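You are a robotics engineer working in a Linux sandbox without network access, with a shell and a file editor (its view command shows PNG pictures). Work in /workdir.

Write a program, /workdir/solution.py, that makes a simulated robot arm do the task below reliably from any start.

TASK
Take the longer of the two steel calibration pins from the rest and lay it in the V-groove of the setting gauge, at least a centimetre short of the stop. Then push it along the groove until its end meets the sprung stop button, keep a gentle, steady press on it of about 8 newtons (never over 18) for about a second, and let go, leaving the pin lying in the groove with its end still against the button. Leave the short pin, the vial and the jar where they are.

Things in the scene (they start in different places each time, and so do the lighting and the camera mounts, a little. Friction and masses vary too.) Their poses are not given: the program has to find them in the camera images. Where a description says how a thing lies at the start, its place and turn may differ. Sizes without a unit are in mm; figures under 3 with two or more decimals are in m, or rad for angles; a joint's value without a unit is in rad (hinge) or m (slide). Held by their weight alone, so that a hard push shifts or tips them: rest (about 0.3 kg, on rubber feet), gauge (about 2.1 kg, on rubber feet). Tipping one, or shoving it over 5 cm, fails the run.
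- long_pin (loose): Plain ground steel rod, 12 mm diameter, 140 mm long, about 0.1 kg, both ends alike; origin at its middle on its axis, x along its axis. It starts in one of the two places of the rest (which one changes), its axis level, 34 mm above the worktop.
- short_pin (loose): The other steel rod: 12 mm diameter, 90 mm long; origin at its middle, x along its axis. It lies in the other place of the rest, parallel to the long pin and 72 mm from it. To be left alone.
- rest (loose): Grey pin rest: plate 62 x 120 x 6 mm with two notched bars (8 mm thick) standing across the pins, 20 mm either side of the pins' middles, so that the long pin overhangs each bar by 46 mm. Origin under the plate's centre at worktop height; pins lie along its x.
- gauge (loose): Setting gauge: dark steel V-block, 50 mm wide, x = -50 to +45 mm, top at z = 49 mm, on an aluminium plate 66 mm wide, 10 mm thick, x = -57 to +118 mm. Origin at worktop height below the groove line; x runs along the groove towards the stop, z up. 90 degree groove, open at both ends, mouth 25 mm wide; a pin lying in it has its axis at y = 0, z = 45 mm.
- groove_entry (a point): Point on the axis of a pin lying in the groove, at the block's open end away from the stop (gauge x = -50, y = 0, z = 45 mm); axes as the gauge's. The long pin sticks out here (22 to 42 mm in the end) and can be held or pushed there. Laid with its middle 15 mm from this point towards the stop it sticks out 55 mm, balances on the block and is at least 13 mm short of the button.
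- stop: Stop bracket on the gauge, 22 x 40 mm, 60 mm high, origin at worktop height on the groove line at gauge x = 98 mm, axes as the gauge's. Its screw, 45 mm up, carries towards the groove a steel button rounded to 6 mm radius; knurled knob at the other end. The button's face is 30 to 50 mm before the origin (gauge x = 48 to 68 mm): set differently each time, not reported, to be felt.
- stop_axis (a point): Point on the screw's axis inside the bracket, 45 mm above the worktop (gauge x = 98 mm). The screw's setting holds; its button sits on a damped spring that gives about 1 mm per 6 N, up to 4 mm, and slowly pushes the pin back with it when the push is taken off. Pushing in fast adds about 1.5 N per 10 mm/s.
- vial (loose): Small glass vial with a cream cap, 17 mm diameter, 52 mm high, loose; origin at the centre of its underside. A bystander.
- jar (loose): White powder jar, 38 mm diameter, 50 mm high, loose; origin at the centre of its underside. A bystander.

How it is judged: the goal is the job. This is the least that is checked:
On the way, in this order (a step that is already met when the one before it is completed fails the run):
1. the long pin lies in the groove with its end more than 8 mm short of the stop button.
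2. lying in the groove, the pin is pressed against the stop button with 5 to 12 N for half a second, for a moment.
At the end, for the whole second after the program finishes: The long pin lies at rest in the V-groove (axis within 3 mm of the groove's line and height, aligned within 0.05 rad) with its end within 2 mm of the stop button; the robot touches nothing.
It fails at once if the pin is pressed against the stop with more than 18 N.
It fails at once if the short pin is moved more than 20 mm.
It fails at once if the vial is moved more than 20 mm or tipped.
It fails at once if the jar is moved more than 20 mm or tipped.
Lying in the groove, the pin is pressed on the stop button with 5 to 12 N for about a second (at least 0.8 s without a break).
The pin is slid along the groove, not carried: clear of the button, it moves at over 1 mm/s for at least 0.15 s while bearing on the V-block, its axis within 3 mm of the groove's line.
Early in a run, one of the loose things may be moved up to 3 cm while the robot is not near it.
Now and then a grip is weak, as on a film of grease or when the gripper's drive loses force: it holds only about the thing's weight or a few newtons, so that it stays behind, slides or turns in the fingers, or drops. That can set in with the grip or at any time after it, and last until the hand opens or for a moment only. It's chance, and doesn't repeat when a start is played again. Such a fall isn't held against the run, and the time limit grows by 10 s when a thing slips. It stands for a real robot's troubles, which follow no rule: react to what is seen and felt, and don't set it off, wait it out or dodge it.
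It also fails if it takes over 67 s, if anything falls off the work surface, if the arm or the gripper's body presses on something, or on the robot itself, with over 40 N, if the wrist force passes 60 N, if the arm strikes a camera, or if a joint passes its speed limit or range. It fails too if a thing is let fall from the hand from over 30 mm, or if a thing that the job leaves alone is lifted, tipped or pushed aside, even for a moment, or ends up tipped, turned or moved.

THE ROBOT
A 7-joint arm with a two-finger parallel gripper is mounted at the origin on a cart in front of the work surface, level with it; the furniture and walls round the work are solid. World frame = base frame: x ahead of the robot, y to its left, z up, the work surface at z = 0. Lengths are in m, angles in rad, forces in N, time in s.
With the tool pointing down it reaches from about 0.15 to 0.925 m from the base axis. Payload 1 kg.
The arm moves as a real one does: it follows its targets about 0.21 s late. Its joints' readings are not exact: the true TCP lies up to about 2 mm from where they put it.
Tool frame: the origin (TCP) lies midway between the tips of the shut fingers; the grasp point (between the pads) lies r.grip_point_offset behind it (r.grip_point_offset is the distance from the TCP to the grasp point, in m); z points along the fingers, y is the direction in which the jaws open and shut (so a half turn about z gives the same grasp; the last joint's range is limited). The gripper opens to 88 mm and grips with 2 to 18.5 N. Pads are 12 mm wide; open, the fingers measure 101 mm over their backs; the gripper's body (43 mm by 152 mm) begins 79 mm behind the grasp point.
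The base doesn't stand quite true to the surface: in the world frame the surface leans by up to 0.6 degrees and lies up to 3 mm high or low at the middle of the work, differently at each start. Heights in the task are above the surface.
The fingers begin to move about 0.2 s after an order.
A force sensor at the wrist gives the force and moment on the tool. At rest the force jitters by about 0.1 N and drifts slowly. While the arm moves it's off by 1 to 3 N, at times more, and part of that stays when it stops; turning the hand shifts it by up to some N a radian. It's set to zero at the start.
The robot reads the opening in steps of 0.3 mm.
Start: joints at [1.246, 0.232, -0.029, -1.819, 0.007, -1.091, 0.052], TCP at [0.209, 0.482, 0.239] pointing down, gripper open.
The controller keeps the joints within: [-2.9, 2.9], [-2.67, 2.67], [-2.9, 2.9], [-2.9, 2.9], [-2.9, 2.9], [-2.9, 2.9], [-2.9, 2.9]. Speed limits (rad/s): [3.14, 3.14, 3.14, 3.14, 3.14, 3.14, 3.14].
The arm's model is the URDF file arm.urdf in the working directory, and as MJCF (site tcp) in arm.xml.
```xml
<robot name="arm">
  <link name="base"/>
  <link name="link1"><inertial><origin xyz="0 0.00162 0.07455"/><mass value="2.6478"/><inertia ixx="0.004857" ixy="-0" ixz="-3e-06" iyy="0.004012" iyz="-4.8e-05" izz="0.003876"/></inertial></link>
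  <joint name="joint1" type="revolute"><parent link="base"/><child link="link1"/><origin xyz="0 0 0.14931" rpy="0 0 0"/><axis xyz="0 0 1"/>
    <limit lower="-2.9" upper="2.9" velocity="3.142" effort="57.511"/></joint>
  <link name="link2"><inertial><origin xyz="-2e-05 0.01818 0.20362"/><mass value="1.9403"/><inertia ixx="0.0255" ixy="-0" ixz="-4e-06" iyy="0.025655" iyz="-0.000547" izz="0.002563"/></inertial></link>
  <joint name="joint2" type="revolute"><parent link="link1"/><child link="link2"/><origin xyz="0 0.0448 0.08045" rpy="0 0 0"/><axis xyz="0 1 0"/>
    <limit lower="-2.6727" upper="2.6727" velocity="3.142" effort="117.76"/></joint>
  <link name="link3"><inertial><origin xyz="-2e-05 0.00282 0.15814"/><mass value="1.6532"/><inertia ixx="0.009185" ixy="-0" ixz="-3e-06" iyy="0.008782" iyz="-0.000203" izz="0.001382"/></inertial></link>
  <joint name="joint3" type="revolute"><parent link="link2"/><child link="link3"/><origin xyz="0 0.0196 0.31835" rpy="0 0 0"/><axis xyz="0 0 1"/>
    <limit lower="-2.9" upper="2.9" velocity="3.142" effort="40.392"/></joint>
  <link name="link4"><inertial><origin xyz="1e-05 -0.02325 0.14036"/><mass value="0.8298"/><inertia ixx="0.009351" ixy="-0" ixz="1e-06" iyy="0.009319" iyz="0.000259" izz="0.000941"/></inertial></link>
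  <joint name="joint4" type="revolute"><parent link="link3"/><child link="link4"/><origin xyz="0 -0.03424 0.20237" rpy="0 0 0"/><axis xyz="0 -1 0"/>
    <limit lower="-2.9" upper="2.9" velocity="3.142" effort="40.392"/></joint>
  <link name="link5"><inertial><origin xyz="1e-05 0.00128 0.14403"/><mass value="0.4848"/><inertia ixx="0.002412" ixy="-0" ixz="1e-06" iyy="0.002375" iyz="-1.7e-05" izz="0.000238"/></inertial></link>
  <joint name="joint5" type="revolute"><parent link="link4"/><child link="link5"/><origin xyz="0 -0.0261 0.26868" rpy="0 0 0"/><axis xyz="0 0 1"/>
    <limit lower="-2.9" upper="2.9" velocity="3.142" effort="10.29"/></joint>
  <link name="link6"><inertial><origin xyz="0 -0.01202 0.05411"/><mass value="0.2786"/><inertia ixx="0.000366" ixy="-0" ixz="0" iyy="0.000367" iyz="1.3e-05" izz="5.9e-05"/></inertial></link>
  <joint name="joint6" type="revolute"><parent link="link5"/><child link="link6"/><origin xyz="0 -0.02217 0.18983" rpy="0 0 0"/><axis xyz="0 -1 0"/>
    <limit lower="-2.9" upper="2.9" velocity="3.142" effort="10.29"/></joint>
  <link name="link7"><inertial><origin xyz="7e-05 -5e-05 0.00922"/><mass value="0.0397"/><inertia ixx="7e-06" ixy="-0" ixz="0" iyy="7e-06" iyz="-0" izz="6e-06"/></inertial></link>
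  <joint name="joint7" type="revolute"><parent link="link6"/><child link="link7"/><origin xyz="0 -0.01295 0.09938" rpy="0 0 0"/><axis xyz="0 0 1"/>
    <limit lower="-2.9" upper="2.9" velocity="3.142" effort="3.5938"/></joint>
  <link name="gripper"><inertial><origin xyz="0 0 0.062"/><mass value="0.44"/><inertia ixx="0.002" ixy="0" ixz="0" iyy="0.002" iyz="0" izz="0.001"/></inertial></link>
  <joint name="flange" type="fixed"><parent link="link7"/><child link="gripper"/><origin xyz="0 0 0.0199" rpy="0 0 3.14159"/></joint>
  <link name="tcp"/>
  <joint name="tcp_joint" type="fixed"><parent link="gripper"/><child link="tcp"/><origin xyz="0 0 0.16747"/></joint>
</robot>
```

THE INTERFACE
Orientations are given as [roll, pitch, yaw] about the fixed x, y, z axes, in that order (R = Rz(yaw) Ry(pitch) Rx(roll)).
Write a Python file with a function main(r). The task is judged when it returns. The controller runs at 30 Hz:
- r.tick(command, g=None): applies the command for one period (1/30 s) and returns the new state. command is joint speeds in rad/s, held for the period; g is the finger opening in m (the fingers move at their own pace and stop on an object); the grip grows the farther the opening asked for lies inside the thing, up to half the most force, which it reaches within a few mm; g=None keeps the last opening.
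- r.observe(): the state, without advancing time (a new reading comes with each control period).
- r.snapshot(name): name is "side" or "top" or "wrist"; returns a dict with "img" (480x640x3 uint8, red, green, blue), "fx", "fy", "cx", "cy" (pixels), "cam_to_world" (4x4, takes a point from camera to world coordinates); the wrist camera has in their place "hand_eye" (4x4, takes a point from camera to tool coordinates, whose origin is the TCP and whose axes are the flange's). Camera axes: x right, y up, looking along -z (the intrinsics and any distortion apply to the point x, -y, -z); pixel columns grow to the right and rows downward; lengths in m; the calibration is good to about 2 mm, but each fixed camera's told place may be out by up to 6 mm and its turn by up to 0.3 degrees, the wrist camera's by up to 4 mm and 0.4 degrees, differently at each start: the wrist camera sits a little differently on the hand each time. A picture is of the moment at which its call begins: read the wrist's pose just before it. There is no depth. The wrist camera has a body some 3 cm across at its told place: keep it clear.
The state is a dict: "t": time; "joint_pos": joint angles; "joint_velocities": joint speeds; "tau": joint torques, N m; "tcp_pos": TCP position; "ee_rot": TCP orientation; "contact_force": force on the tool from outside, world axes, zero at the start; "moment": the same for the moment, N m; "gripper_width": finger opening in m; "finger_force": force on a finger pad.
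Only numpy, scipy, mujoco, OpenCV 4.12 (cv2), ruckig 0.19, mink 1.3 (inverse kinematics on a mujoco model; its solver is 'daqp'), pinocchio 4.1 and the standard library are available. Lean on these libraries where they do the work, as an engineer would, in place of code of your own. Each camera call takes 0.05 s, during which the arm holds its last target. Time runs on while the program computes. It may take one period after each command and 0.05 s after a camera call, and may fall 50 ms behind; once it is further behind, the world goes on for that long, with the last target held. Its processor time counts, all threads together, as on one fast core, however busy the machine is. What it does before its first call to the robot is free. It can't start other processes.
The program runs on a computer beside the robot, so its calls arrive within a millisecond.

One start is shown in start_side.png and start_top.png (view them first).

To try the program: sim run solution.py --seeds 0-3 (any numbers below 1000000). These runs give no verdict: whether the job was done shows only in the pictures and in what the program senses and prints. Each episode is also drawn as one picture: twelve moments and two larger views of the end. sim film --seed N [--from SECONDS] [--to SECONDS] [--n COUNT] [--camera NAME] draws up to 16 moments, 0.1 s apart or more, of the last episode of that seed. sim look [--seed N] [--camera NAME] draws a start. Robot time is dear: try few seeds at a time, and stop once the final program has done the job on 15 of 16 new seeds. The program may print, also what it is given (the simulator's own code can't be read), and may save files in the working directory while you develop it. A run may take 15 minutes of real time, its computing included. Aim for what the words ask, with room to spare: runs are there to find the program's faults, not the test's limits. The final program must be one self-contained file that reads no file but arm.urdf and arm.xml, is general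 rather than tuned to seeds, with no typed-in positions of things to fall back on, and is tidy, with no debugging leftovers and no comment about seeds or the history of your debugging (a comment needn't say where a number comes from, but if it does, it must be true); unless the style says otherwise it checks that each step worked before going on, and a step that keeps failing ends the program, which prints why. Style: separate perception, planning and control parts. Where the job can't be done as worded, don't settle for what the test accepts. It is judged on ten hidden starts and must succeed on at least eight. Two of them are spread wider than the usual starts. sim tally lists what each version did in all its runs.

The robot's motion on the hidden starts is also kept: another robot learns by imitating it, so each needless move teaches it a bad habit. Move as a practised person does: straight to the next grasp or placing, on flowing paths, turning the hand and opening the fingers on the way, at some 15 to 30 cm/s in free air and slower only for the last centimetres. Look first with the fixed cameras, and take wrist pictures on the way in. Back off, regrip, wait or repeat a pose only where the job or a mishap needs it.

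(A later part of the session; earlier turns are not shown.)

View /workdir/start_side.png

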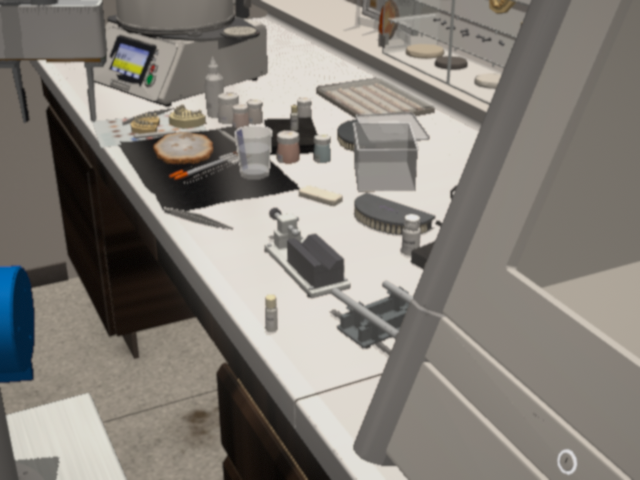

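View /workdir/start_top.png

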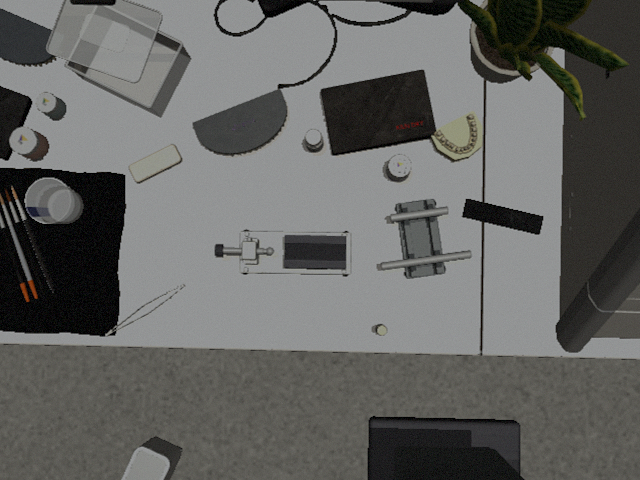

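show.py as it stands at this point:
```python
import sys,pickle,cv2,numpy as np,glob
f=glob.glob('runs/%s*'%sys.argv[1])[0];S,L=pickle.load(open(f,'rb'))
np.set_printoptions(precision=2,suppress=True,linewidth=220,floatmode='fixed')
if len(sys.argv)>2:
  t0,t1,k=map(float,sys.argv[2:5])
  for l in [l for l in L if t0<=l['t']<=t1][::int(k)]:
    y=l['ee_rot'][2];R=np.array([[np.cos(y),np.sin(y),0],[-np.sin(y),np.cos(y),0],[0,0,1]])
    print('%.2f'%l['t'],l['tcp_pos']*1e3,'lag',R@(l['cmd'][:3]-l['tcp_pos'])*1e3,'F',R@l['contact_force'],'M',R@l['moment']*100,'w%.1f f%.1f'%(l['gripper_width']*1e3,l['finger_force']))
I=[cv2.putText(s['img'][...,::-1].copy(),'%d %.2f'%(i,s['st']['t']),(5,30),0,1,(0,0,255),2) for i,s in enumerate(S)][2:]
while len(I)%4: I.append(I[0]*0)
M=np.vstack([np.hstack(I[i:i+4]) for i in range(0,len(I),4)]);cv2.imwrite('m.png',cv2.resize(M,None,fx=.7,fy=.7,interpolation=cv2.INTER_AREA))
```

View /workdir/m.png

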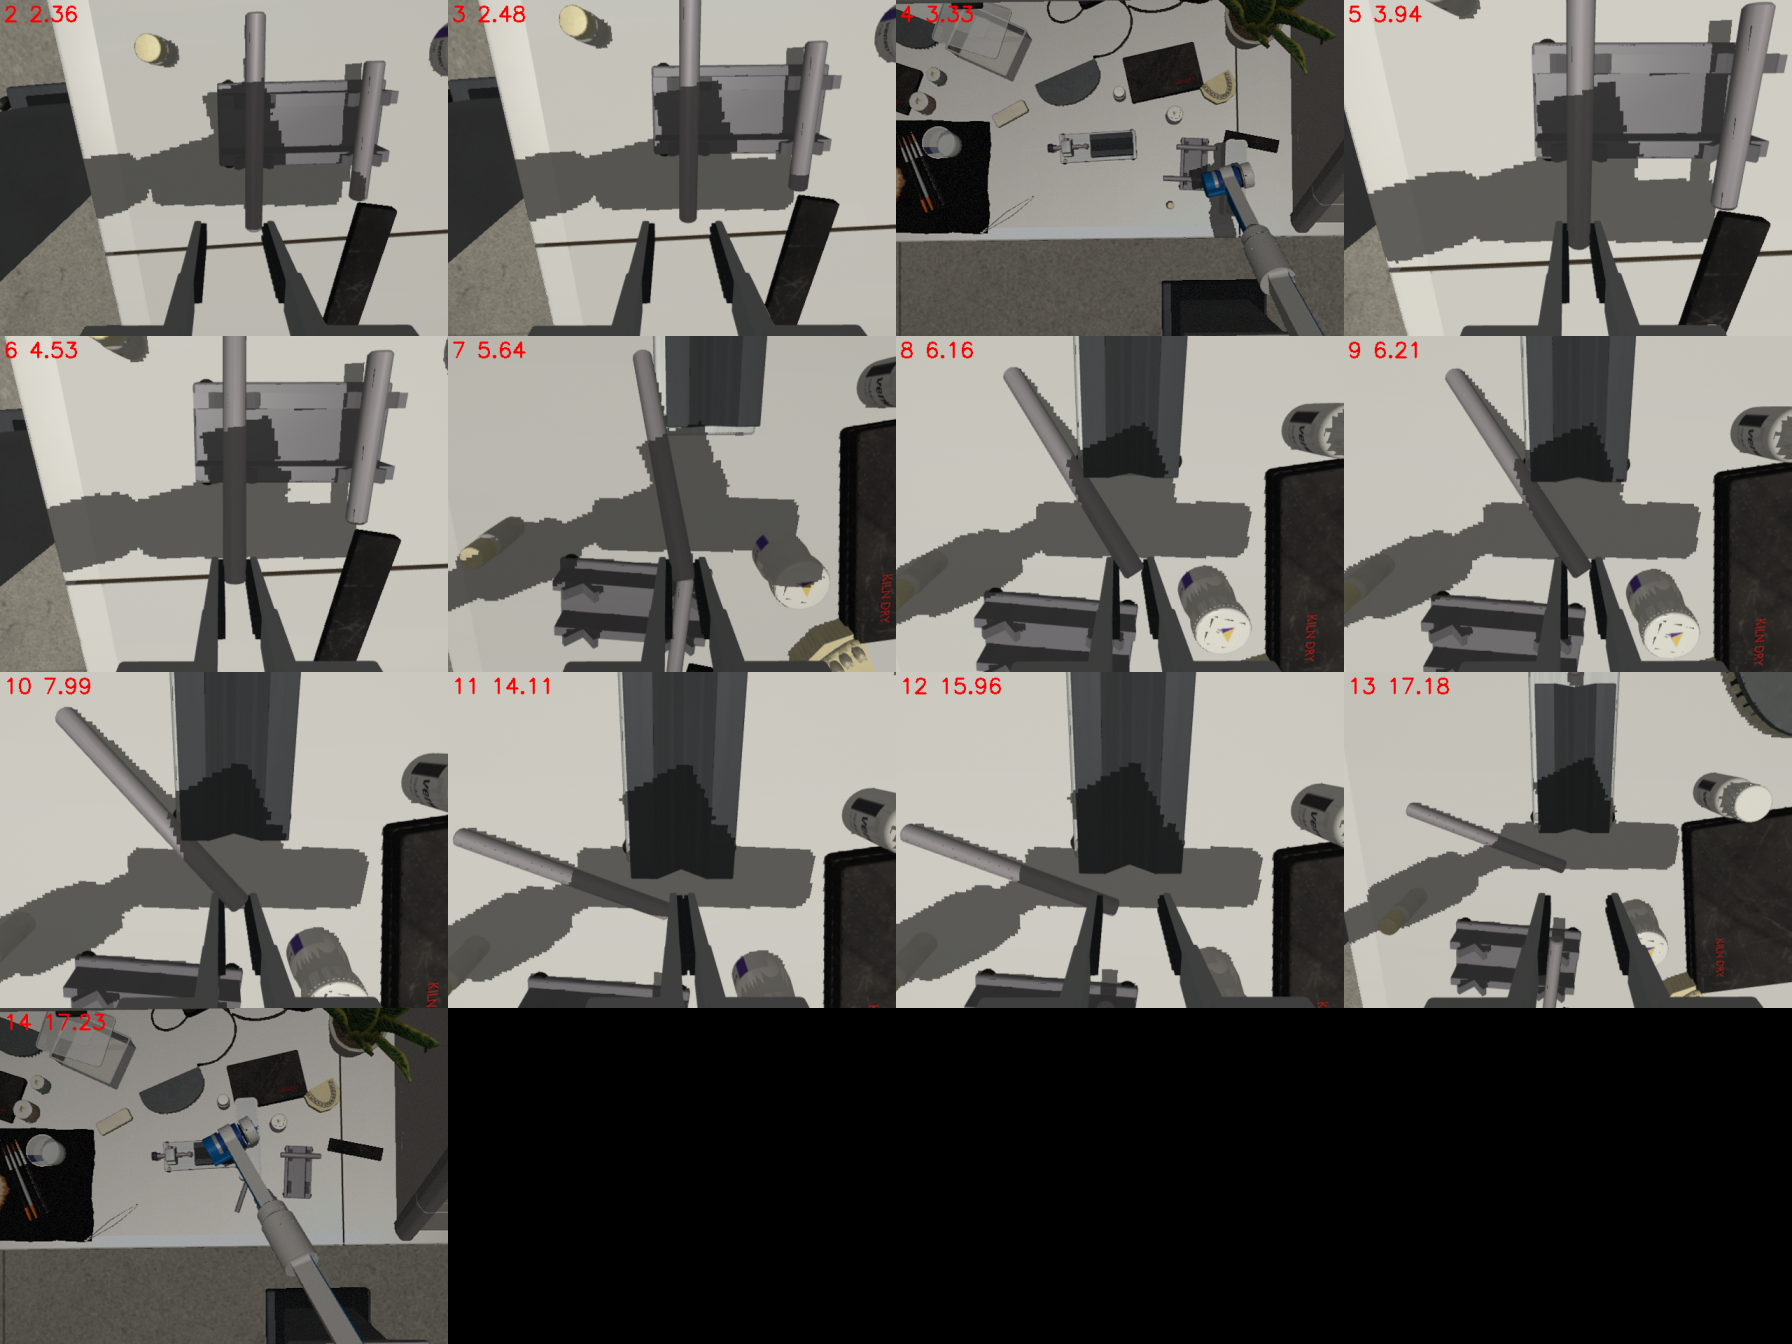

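```bash
cd /workdir; python3 show.py 001 3.5 16 4
```

View /workdir/m.png

```text
3.50 [484.50  92.90  23.77] lag [ 0.01  0.72 -1.21] F [ 0.32 -0.18  0.15] M [ 0.56 -0.05 -0.17] w29.9 f0.0
3.63 [484.56  92.95  23.28] lag [-0.03  0.78 -0.72] F [ 0.39 -0.23  0.19] M [0.02 0.34 0.25] w27.9 f0.0
3.77 [484.08  92.93  22.96] lag [-0.02  0.30 -0.40] F [0.61 0.65 0.62] M [ 9.49 -1.11  1.42] w11.6 f9.2
3.90 [484.01  92.92  22.84] lag [-0.01  0.23 -0.29] F [0.31 0.61 0.86] M [12.30  1.22  1.65] w11.6 f9.2
4.08 [484.07  92.91  22.78] lag [-0.00  0.29  0.18] F [0.21 0.66 0.92] M [14.67  1.65  2.14] w11.6 f9.2
4.22 [483.99  92.89  22.79] lag [0.02 0.20 9.10] F [0.64 0.08 0.51] M [ 8.20 -1.72  1.54] w11.6 f9.2
4.35 [482.69  93.23  27.51] lag [-0.34 -1.09 23.43] F [ 0.78  0.01 -0.94] M [-2.24 -3.81 -0.87] w11.6 f9.3
4.48 [483.49  92.69  42.24] lag [ 0.21 -0.30 22.97] F [ 0.73  0.44 -0.68] M [0.71 6.41 0.91] w11.6 f9.2
4.67 [484.99  92.73  61.10] lag [0.59 1.11 6.09] F [ 0.48 -0.37 -0.33] M [0.05 5.64 0.84] w11.6 f9.2
4.80 [484.55  93.64  65.40] lag [8.61 0.35 1.16] F [ 0.37 -0.29 -0.99] M [0.53 7.16 1.25] w11.6 f9.2
4.93 [484.52  99.56  66.91] lag [25.52  0.38 -0.35] F [-0.08  0.20 -1.07] M [0.51 9.57 0.62] w11.6 f9.2
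5.07 [485.08 116.02  67.69] lag [38.26  1.84 -1.12] F [-0.02 -0.03 -1.36] M [-0.23  7.84 -0.41] w11.6 f9.2
5.20 [485.60 140.10  67.86] lag [43.40  3.68 -1.29] F [ 0.13 -0.29 -1.82] M [0.09 5.38 0.34] w11.6 f9.2
5.33 [486.18 167.09  67.98] lag [45.55  5.70 -1.41] F [ 0.35 -0.11 -1.56] M [-0.56  6.15  0.52] w11.6 f9.3
5.47 [485.93 193.20  67.65] lag [48.58  7.18 -1.08] F [ 0.79 -0.03 -1.18] M [ 0.87 -2.66  2.47] w11.6 f9.3
5.60 [486.88 225.16  68.03] lag [41.14  8.20 -1.47] F [ 1.16  0.26 -0.52] M [-0.54  3.98 -0.42] w11.6 f9.2
5.73 [486.94 251.65  68.00] lag [25.95  6.37 -1.44] F [-0.02 -0.54 -0.80] M [0.49 2.76 0.10] w11.6 f9.2
5.92 [486.66 272.18  67.78] lag [ 6.60  3.43 -4.10] F [-0.12  0.07 -0.78] M [ 0.97  2.91 -0.04] w11.6 f9.2
6.05 [485.88 276.69  65.50] lag [ 3.50  3.30 -9.68] F [ 0.08  0.51 -0.46] M [ 1.07  5.42 -0.44] w11.6 f9.3
6.18 [485.80 279.88  60.34] lag [ 1.26  3.71 -7.62] F [ 0.44  0.21 -0.66] M [2.23 2.62 1.66] w11.6 f9.3
6.42 [483.62 281.78  54.11] lag [-0.07  1.09 -4.04] F [-0.12  0.08 -0.43] M [3.37 2.02 1.70] w11.6 f9.3
6.55 [483.48 282.68  51.82] lag [-0.92  0.70 -8.26] F [ 0.01 -0.36 -0.20] M [ 0.62 -0.90  0.56] w11.6 f9.3
6.68 [483.09 283.02  47.10] lag [-1.15  0.22 -4.19] F [ 0.00 -0.13 -0.42] M [-2.45 -2.57 -1.46] w11.6 f9.3
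6.82 [482.95 282.72  44.32] lag [-0.83  0.16 -2.44] F [ 0.28 -0.51  0.18] M [-1.13 -4.69 -0.52] w11.6 f9.3
6.95 [483.09 282.54  42.96] lag [-0.69  0.34 -2.15] F [ 0.16 -0.13  0.02] M [-0.89 -5.88 -0.32] w11.6 f9.2
7.08 [483.13 282.42  41.80] lag [-0.59  0.41 -2.06] F [0.19 0.08 0.14] M [-0.18 -6.90 -0.41] w11.6 f9.2
7.22 [483.14 282.33  40.66] lag [-0.50  0.44 -1.99] F [0.29 0.02 0.11] M [-1.06 -6.86 -0.10] w11.6 f9.2
7.35 [483.13 282.24  39.55] lag [-0.42  0.45 -1.94] F [0.28 0.20 0.04] M [-0.42 -6.85  0.19] w11.6 f9.2
7.48 [483.12 282.18  38.46] lag [-0.35  0.45 -1.51] F [ 0.21 -0.04 -0.03] M [-0.95 -6.62 -0.09] w11.6 f9.2
7.62 [483.09 282.14  37.64] lag [-0.31  0.43 -0.69] F [ 0.01 -0.14  0.10] M [-0.98 -6.17 -0.49] w11.6 f9.2
7.75 [483.09 282.13  37.36] lag [-0.30  0.43 -0.40] F [ 0.06  0.05 -0.10] M [-0.58 -5.64  0.45] w11.6 f9.2
7.88 [483.10 282.13  37.29] lag [-0.30  0.45 -0.33] F [-0.07 -0.01 -0.02] M [-0.57 -4.82 -0.27] w11.6 f9.2
8.02 [483.11 282.13  37.27] lag [-0.30  0.45 -0.31] F [-0.07  0.01  0.05] M [-0.68 -4.45 -0.13] w11.6 f9.2
8.20 [483.09 282.13  37.25] lag [-0.29  0.44  0.52] F [ 0.04 -0.13  0.13] M [-0.49 -3.87 -0.27] w11.6 f9.2
8.33 [483.09 282.13  37.26] lag [-0.29  0.43  1.20] F [ 0.07 -0.05 -0.05] M [-0.66 -6.61 -0.91] w11.6 f9.2
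8.47 [482.73 281.96  37.26] lag [-0.04  0.13  1.19] F [ 0.41 -0.47  0.05] M [ -2.18 -11.86  -0.86] w11.6 f9.3
8.60 [482.54 281.93  37.46] lag [ 0.25 -0.07  0.99] F [ 0.32 -0.39 -0.09] M [ -3.07 -10.94  -1.96] w11.6 f9.3
8.73 [482.51 281.95  37.88] lag [ 0.90 -0.09  0.58] F [ 0.34 -0.39 -0.25] M [ -3.30 -10.99  -1.99] w11.6 f9.3
8.87 [482.66 282.24  38.16] lag [ 1.25 -0.02  0.29] F [-0.15 -0.32  0.17] M [-2.38  0.12 -1.71] w11.6 f9.3
9.00 [483.07 283.26  38.62] lag [ 0.83  0.13 -0.17] F [-0.12 -0.11 -0.06] M [-2.04 -0.82 -1.32] w11.6 f9.3
9.13 [483.39 284.21  39.03] lag [ 0.49  0.20 -0.57] F [-0.28 -0.20 -0.26] M [-1.84  0.08 -1.34] w11.6 f9.3
9.27 [483.67 285.02  39.41] lag [ 0.31  0.28 -0.95] F [-0.15 -0.17 -0.22] M [-0.80  0.03 -0.96] w11.6 f9.3
9.40 [483.96 285.41  39.50] lag [ 0.52  0.46 -1.05] F [-0.10 -0.05 -0.04] M [ 0.10 -0.12  0.26] w11.6 f9.2
9.53 [484.07 285.88  39.13] lag [ 0.71  0.45 -0.68] F [-0.35 -0.10  0.01] M [ 0.11 -0.57 -0.05] w11.6 f9.2
9.67 [484.27 286.40  38.91] lag [ 0.82  0.53 -0.46] F [-0.06 -0.03  0.07] M [ 0.56 -0.49  0.33] w11.6 f9.2
9.80 [484.48 286.92  38.82] lag [ 0.93  0.60 -0.36] F [-0.25 -0.08  0.03] M [ 1.24 -0.48  0.66] w11.6 f9.2
9.93 [484.69 287.47  38.78] lag [ 1.01  0.67 -0.33] F [-0.35  0.04 -0.19] M [ 2.21 -0.17  1.16] w11.6 f9.2
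10.07 [484.91 288.02  38.78] lag [ 1.10  0.75 -0.32] F [-0.33  0.10  0.05] M [ 1.29 -0.53  0.85] w11.6 f9.2
10.20 [485.12 288.56  38.78] lag [ 1.19  0.82 -0.33] F [-0.33  0.12 -0.02] M [ 3.21 -0.40  2.01] w11.6 f9.3
10.33 [485.33 289.11  38.78] lag [ 1.26  0.89 -0.33] F [-0.20  0.06 -0.13] M [2.85 0.16 1.65] w11.6 f9.3
10.47 [485.38 290.13  38.78] lag [ 0.93  0.69 -0.33] F [-0.25  0.11 -0.10] M [ 1.21 -0.09  1.24] w11.6 f9.2
10.60 [485.50 290.95  38.78] lag [ 0.78  0.60 -0.32] F [-0.25  0.07 -0.03] M [ 0.83 -1.08  0.33] w11.6 f9.2
10.73 [485.61 291.65  38.77] lag [ 0.73  0.53 -0.31] F [-0.06 -0.05 -0.05] M [0.50 0.47 0.35] w11.6 f9.2
10.87 [485.75 292.34  38.76] lag [ 0.70  0.50 -0.31] F [-0.30 -0.06 -0.08] M [ 0.12 -0.15  0.17] w11.6 f9.2
11.00 [485.89 293.01  38.76] lag [ 0.68  0.48 -0.30] F [-0.25 -0.18 -0.05] M [0.64 0.04 0.39] w11.6 f9.2
11.13 [486.05 293.67  38.76] lag [ 0.67  0.46 -0.30] F [-0.22 -0.15 -0.00] M [-0.18 -0.44 -0.44] w11.6 f9.2
11.27 [486.20 294.33  38.75] lag [ 0.66  0.45 -0.29] F [-0.23 -0.17  0.05] M [-0.42  0.59 -0.26] w11.6 f9.2
11.40 [486.28 294.78  38.71] lag [ 0.87  0.42 -0.26] F [-0.68 -0.19  0.14] M [-0.94  7.82 -1.22] w11.6 f9.2
11.53 [486.28 294.97  38.56] lag [ 1.35  0.38 -0.10] F [-1.39 -0.12  0.05] M [-0.50 19.01 -0.08] w11.6 f9.2
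11.67 [486.35 295.16  38.45] lag [1.82 0.40 0.01] F [-2.24 -0.08  0.11] M [-0.24 34.63 -0.20] w11.6 f9.2
11.80 [486.43 295.38  38.35] lag [2.24 0.42 0.11] F [-3.15  0.05  0.28] M [ 0.15 52.43  0.47] w11.6 f9.2
11.93 [486.52 295.63  38.26] lag [2.65 0.45 0.20] F [-4.34 -0.19  0.37] M [ 0.69 74.13  0.46] w11.6 f9.2
12.07 [486.61 295.88  38.17] lag [3.05 0.48 0.28] F [-5.60 -0.19  0.26] M [ 0.79 94.26  0.79] w11.6 f9.2
12.20 [486.61 296.01  38.03] lag [3.59 0.44 0.42] F [-6.15 -0.10  0.36] M [  0.55 104.14   1.20] w11.6 f9.2
12.33 [486.59 296.12  37.88] lag [4.16 0.41 0.57] F [-6.69 -0.24  0.34] M [  1.30 114.30   1.43] w11.6 f9.2
12.47 [486.62 296.26  37.74] lag [4.68 0.40 0.72] F [-7.34 -0.24  0.37] M [ -1.45 123.48   0.90] w11.6 f9.2
12.60 [486.61 296.36  37.59] lag [5.05 0.36 0.86] F [-7.98 -0.10  0.32] M [ -0.70 133.91   0.93] w11.6 f9.2
12.73 [486.62 296.43  37.47] lag [4.98 0.36 0.98] F [-8.30 -0.12  0.50] M [  0.07 140.33   0.88] w11.6 f9.2
12.87 [486.64 296.44  37.42] lag [4.96 0.37 1.03] F [-8.28  0.00  0.74] M [  0.41 142.48   1.55] w11.6 f9.2
13.00 [486.64 296.44  37.41] lag [4.96 0.37 1.05] F [-8.47 -0.21  0.56] M [  0.40 143.04   1.33] w11.6 f9.2
13.13 [486.65 296.44  37.41] lag [4.96 0.38 1.05] F [-8.41 -0.00  0.62] M [  0.79 143.54   1.05] w11.6 f9.2
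13.27 [486.64 296.43  37.40] lag [4.96 0.37 1.05] F [-8.42 -0.06  0.54] M [  0.94 143.37   1.22] w11.6 f9.2
13.40 [486.65 296.44  37.40] lag [4.96 0.38 1.05] F [-8.50 -0.09  0.76] M [  0.32 143.08   1.16] w11.6 f9.2
13.53 [486.65 296.44  37.41] lag [4.96 0.38 1.05] F [-8.39 -0.01  0.49] M [  0.73 143.04   0.78] w11.6 f9.2
13.67 [486.65 296.44  37.40] lag [4.96 0.38 1.05] F [-8.46 -0.12  0.62] M [  0.43 143.43   1.43] w11.6 f9.2
13.80 [486.65 296.43  37.40] lag [4.97 0.38 1.05] F [-8.48 -0.04  0.57] M [  0.46 143.46   1.87] w11.6 f9.2
13.93 [486.65 296.43  37.41] lag [4.96 0.38 1.05] F [-8.50 -0.16  0.49] M [  0.60 143.09   1.09] w11.6 f9.2
14.07 [486.65 296.44  37.41] lag [4.96 0.38 1.05] F [-8.46 -0.13  0.62] M [  0.35 143.66   1.27] w11.6 f9.2
14.25 [486.65 296.44  37.40] lag [4.75 0.39 1.05] F [-8.40 -0.16  0.59] M [  0.24 143.48   1.56] w11.6 f9.2
14.38 [486.66 296.44  37.41] lag [4.08 0.39 1.05] F [-8.45 -0.05  0.65] M [  1.01 143.30   1.21] w11.6 f9.2
14.52 [486.65 296.44  37.40] lag [3.42 0.37 1.05] F [-8.43 -0.06  0.51] M [  0.49 142.87   1.20] w11.6 f9.2
14.65 [486.65 296.44  37.41] lag [2.75 0.36 1.05] F [-8.39 -0.18  0.62] M [ -0.13 142.13   1.63] w11.6 f9.2
14.78 [486.65 296.44  37.35] lag [2.08 0.35 1.10] F [-8.20 -0.06  0.53] M [ -1.02 140.64   0.27] w11.6 f9.2
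14.92 [486.53 296.45  37.16] lag [1.98 0.25 1.30] F [-7.49 -0.05  0.24] M [ -1.64 126.46  -0.11] w11.6 f9.3
15.05 [486.53 296.49  37.10] lag [1.94 0.23 1.36] F [-7.03 -0.23  0.26] M [ -2.82 122.15  -1.36] w11.6 f9.3
15.18 [486.50 296.50  37.07] lag [1.94 0.21 1.39] F [-6.96 -0.17  0.22] M [ -3.17 121.11  -1.28] w11.6 f9.3
15.32 [486.51 296.49  37.06] lag [1.95 0.21 1.40] F [-7.00 -0.14  0.28] M [ -3.61 121.05  -0.70] w11.6 f9.3
15.45 [487.62 300.99  37.92] lag [-2.69  0.19  0.53] F [ 0.19 -0.05  0.40] M [-0.30 -1.49  0.37] w23.0 f0.0
15.58 [487.68 301.60  38.64] lag [-3.29  0.10 -0.18] F [0.20 0.10 0.17] M [-0.06  0.79  0.20] w29.7 f0.0
15.72 [487.80 301.67  39.09] lag [-3.40  0.20 -0.63] F [ 0.06 -0.10  0.14] M [0.45 0.26 0.42] w29.9 f0.0
15.85 [487.33 301.34  38.99] lag [-2.95 -0.18 -0.53] F [0.21 0.17 0.19] M [-0.25  0.48  0.47] w29.9 f0.0
15.98 [486.89 301.04  38.80] lag [-2.56 -0.53 -0.34] F [ 0.20 -0.05  0.10] M [-0.65  0.30  0.18] w29.9 f0.0
```

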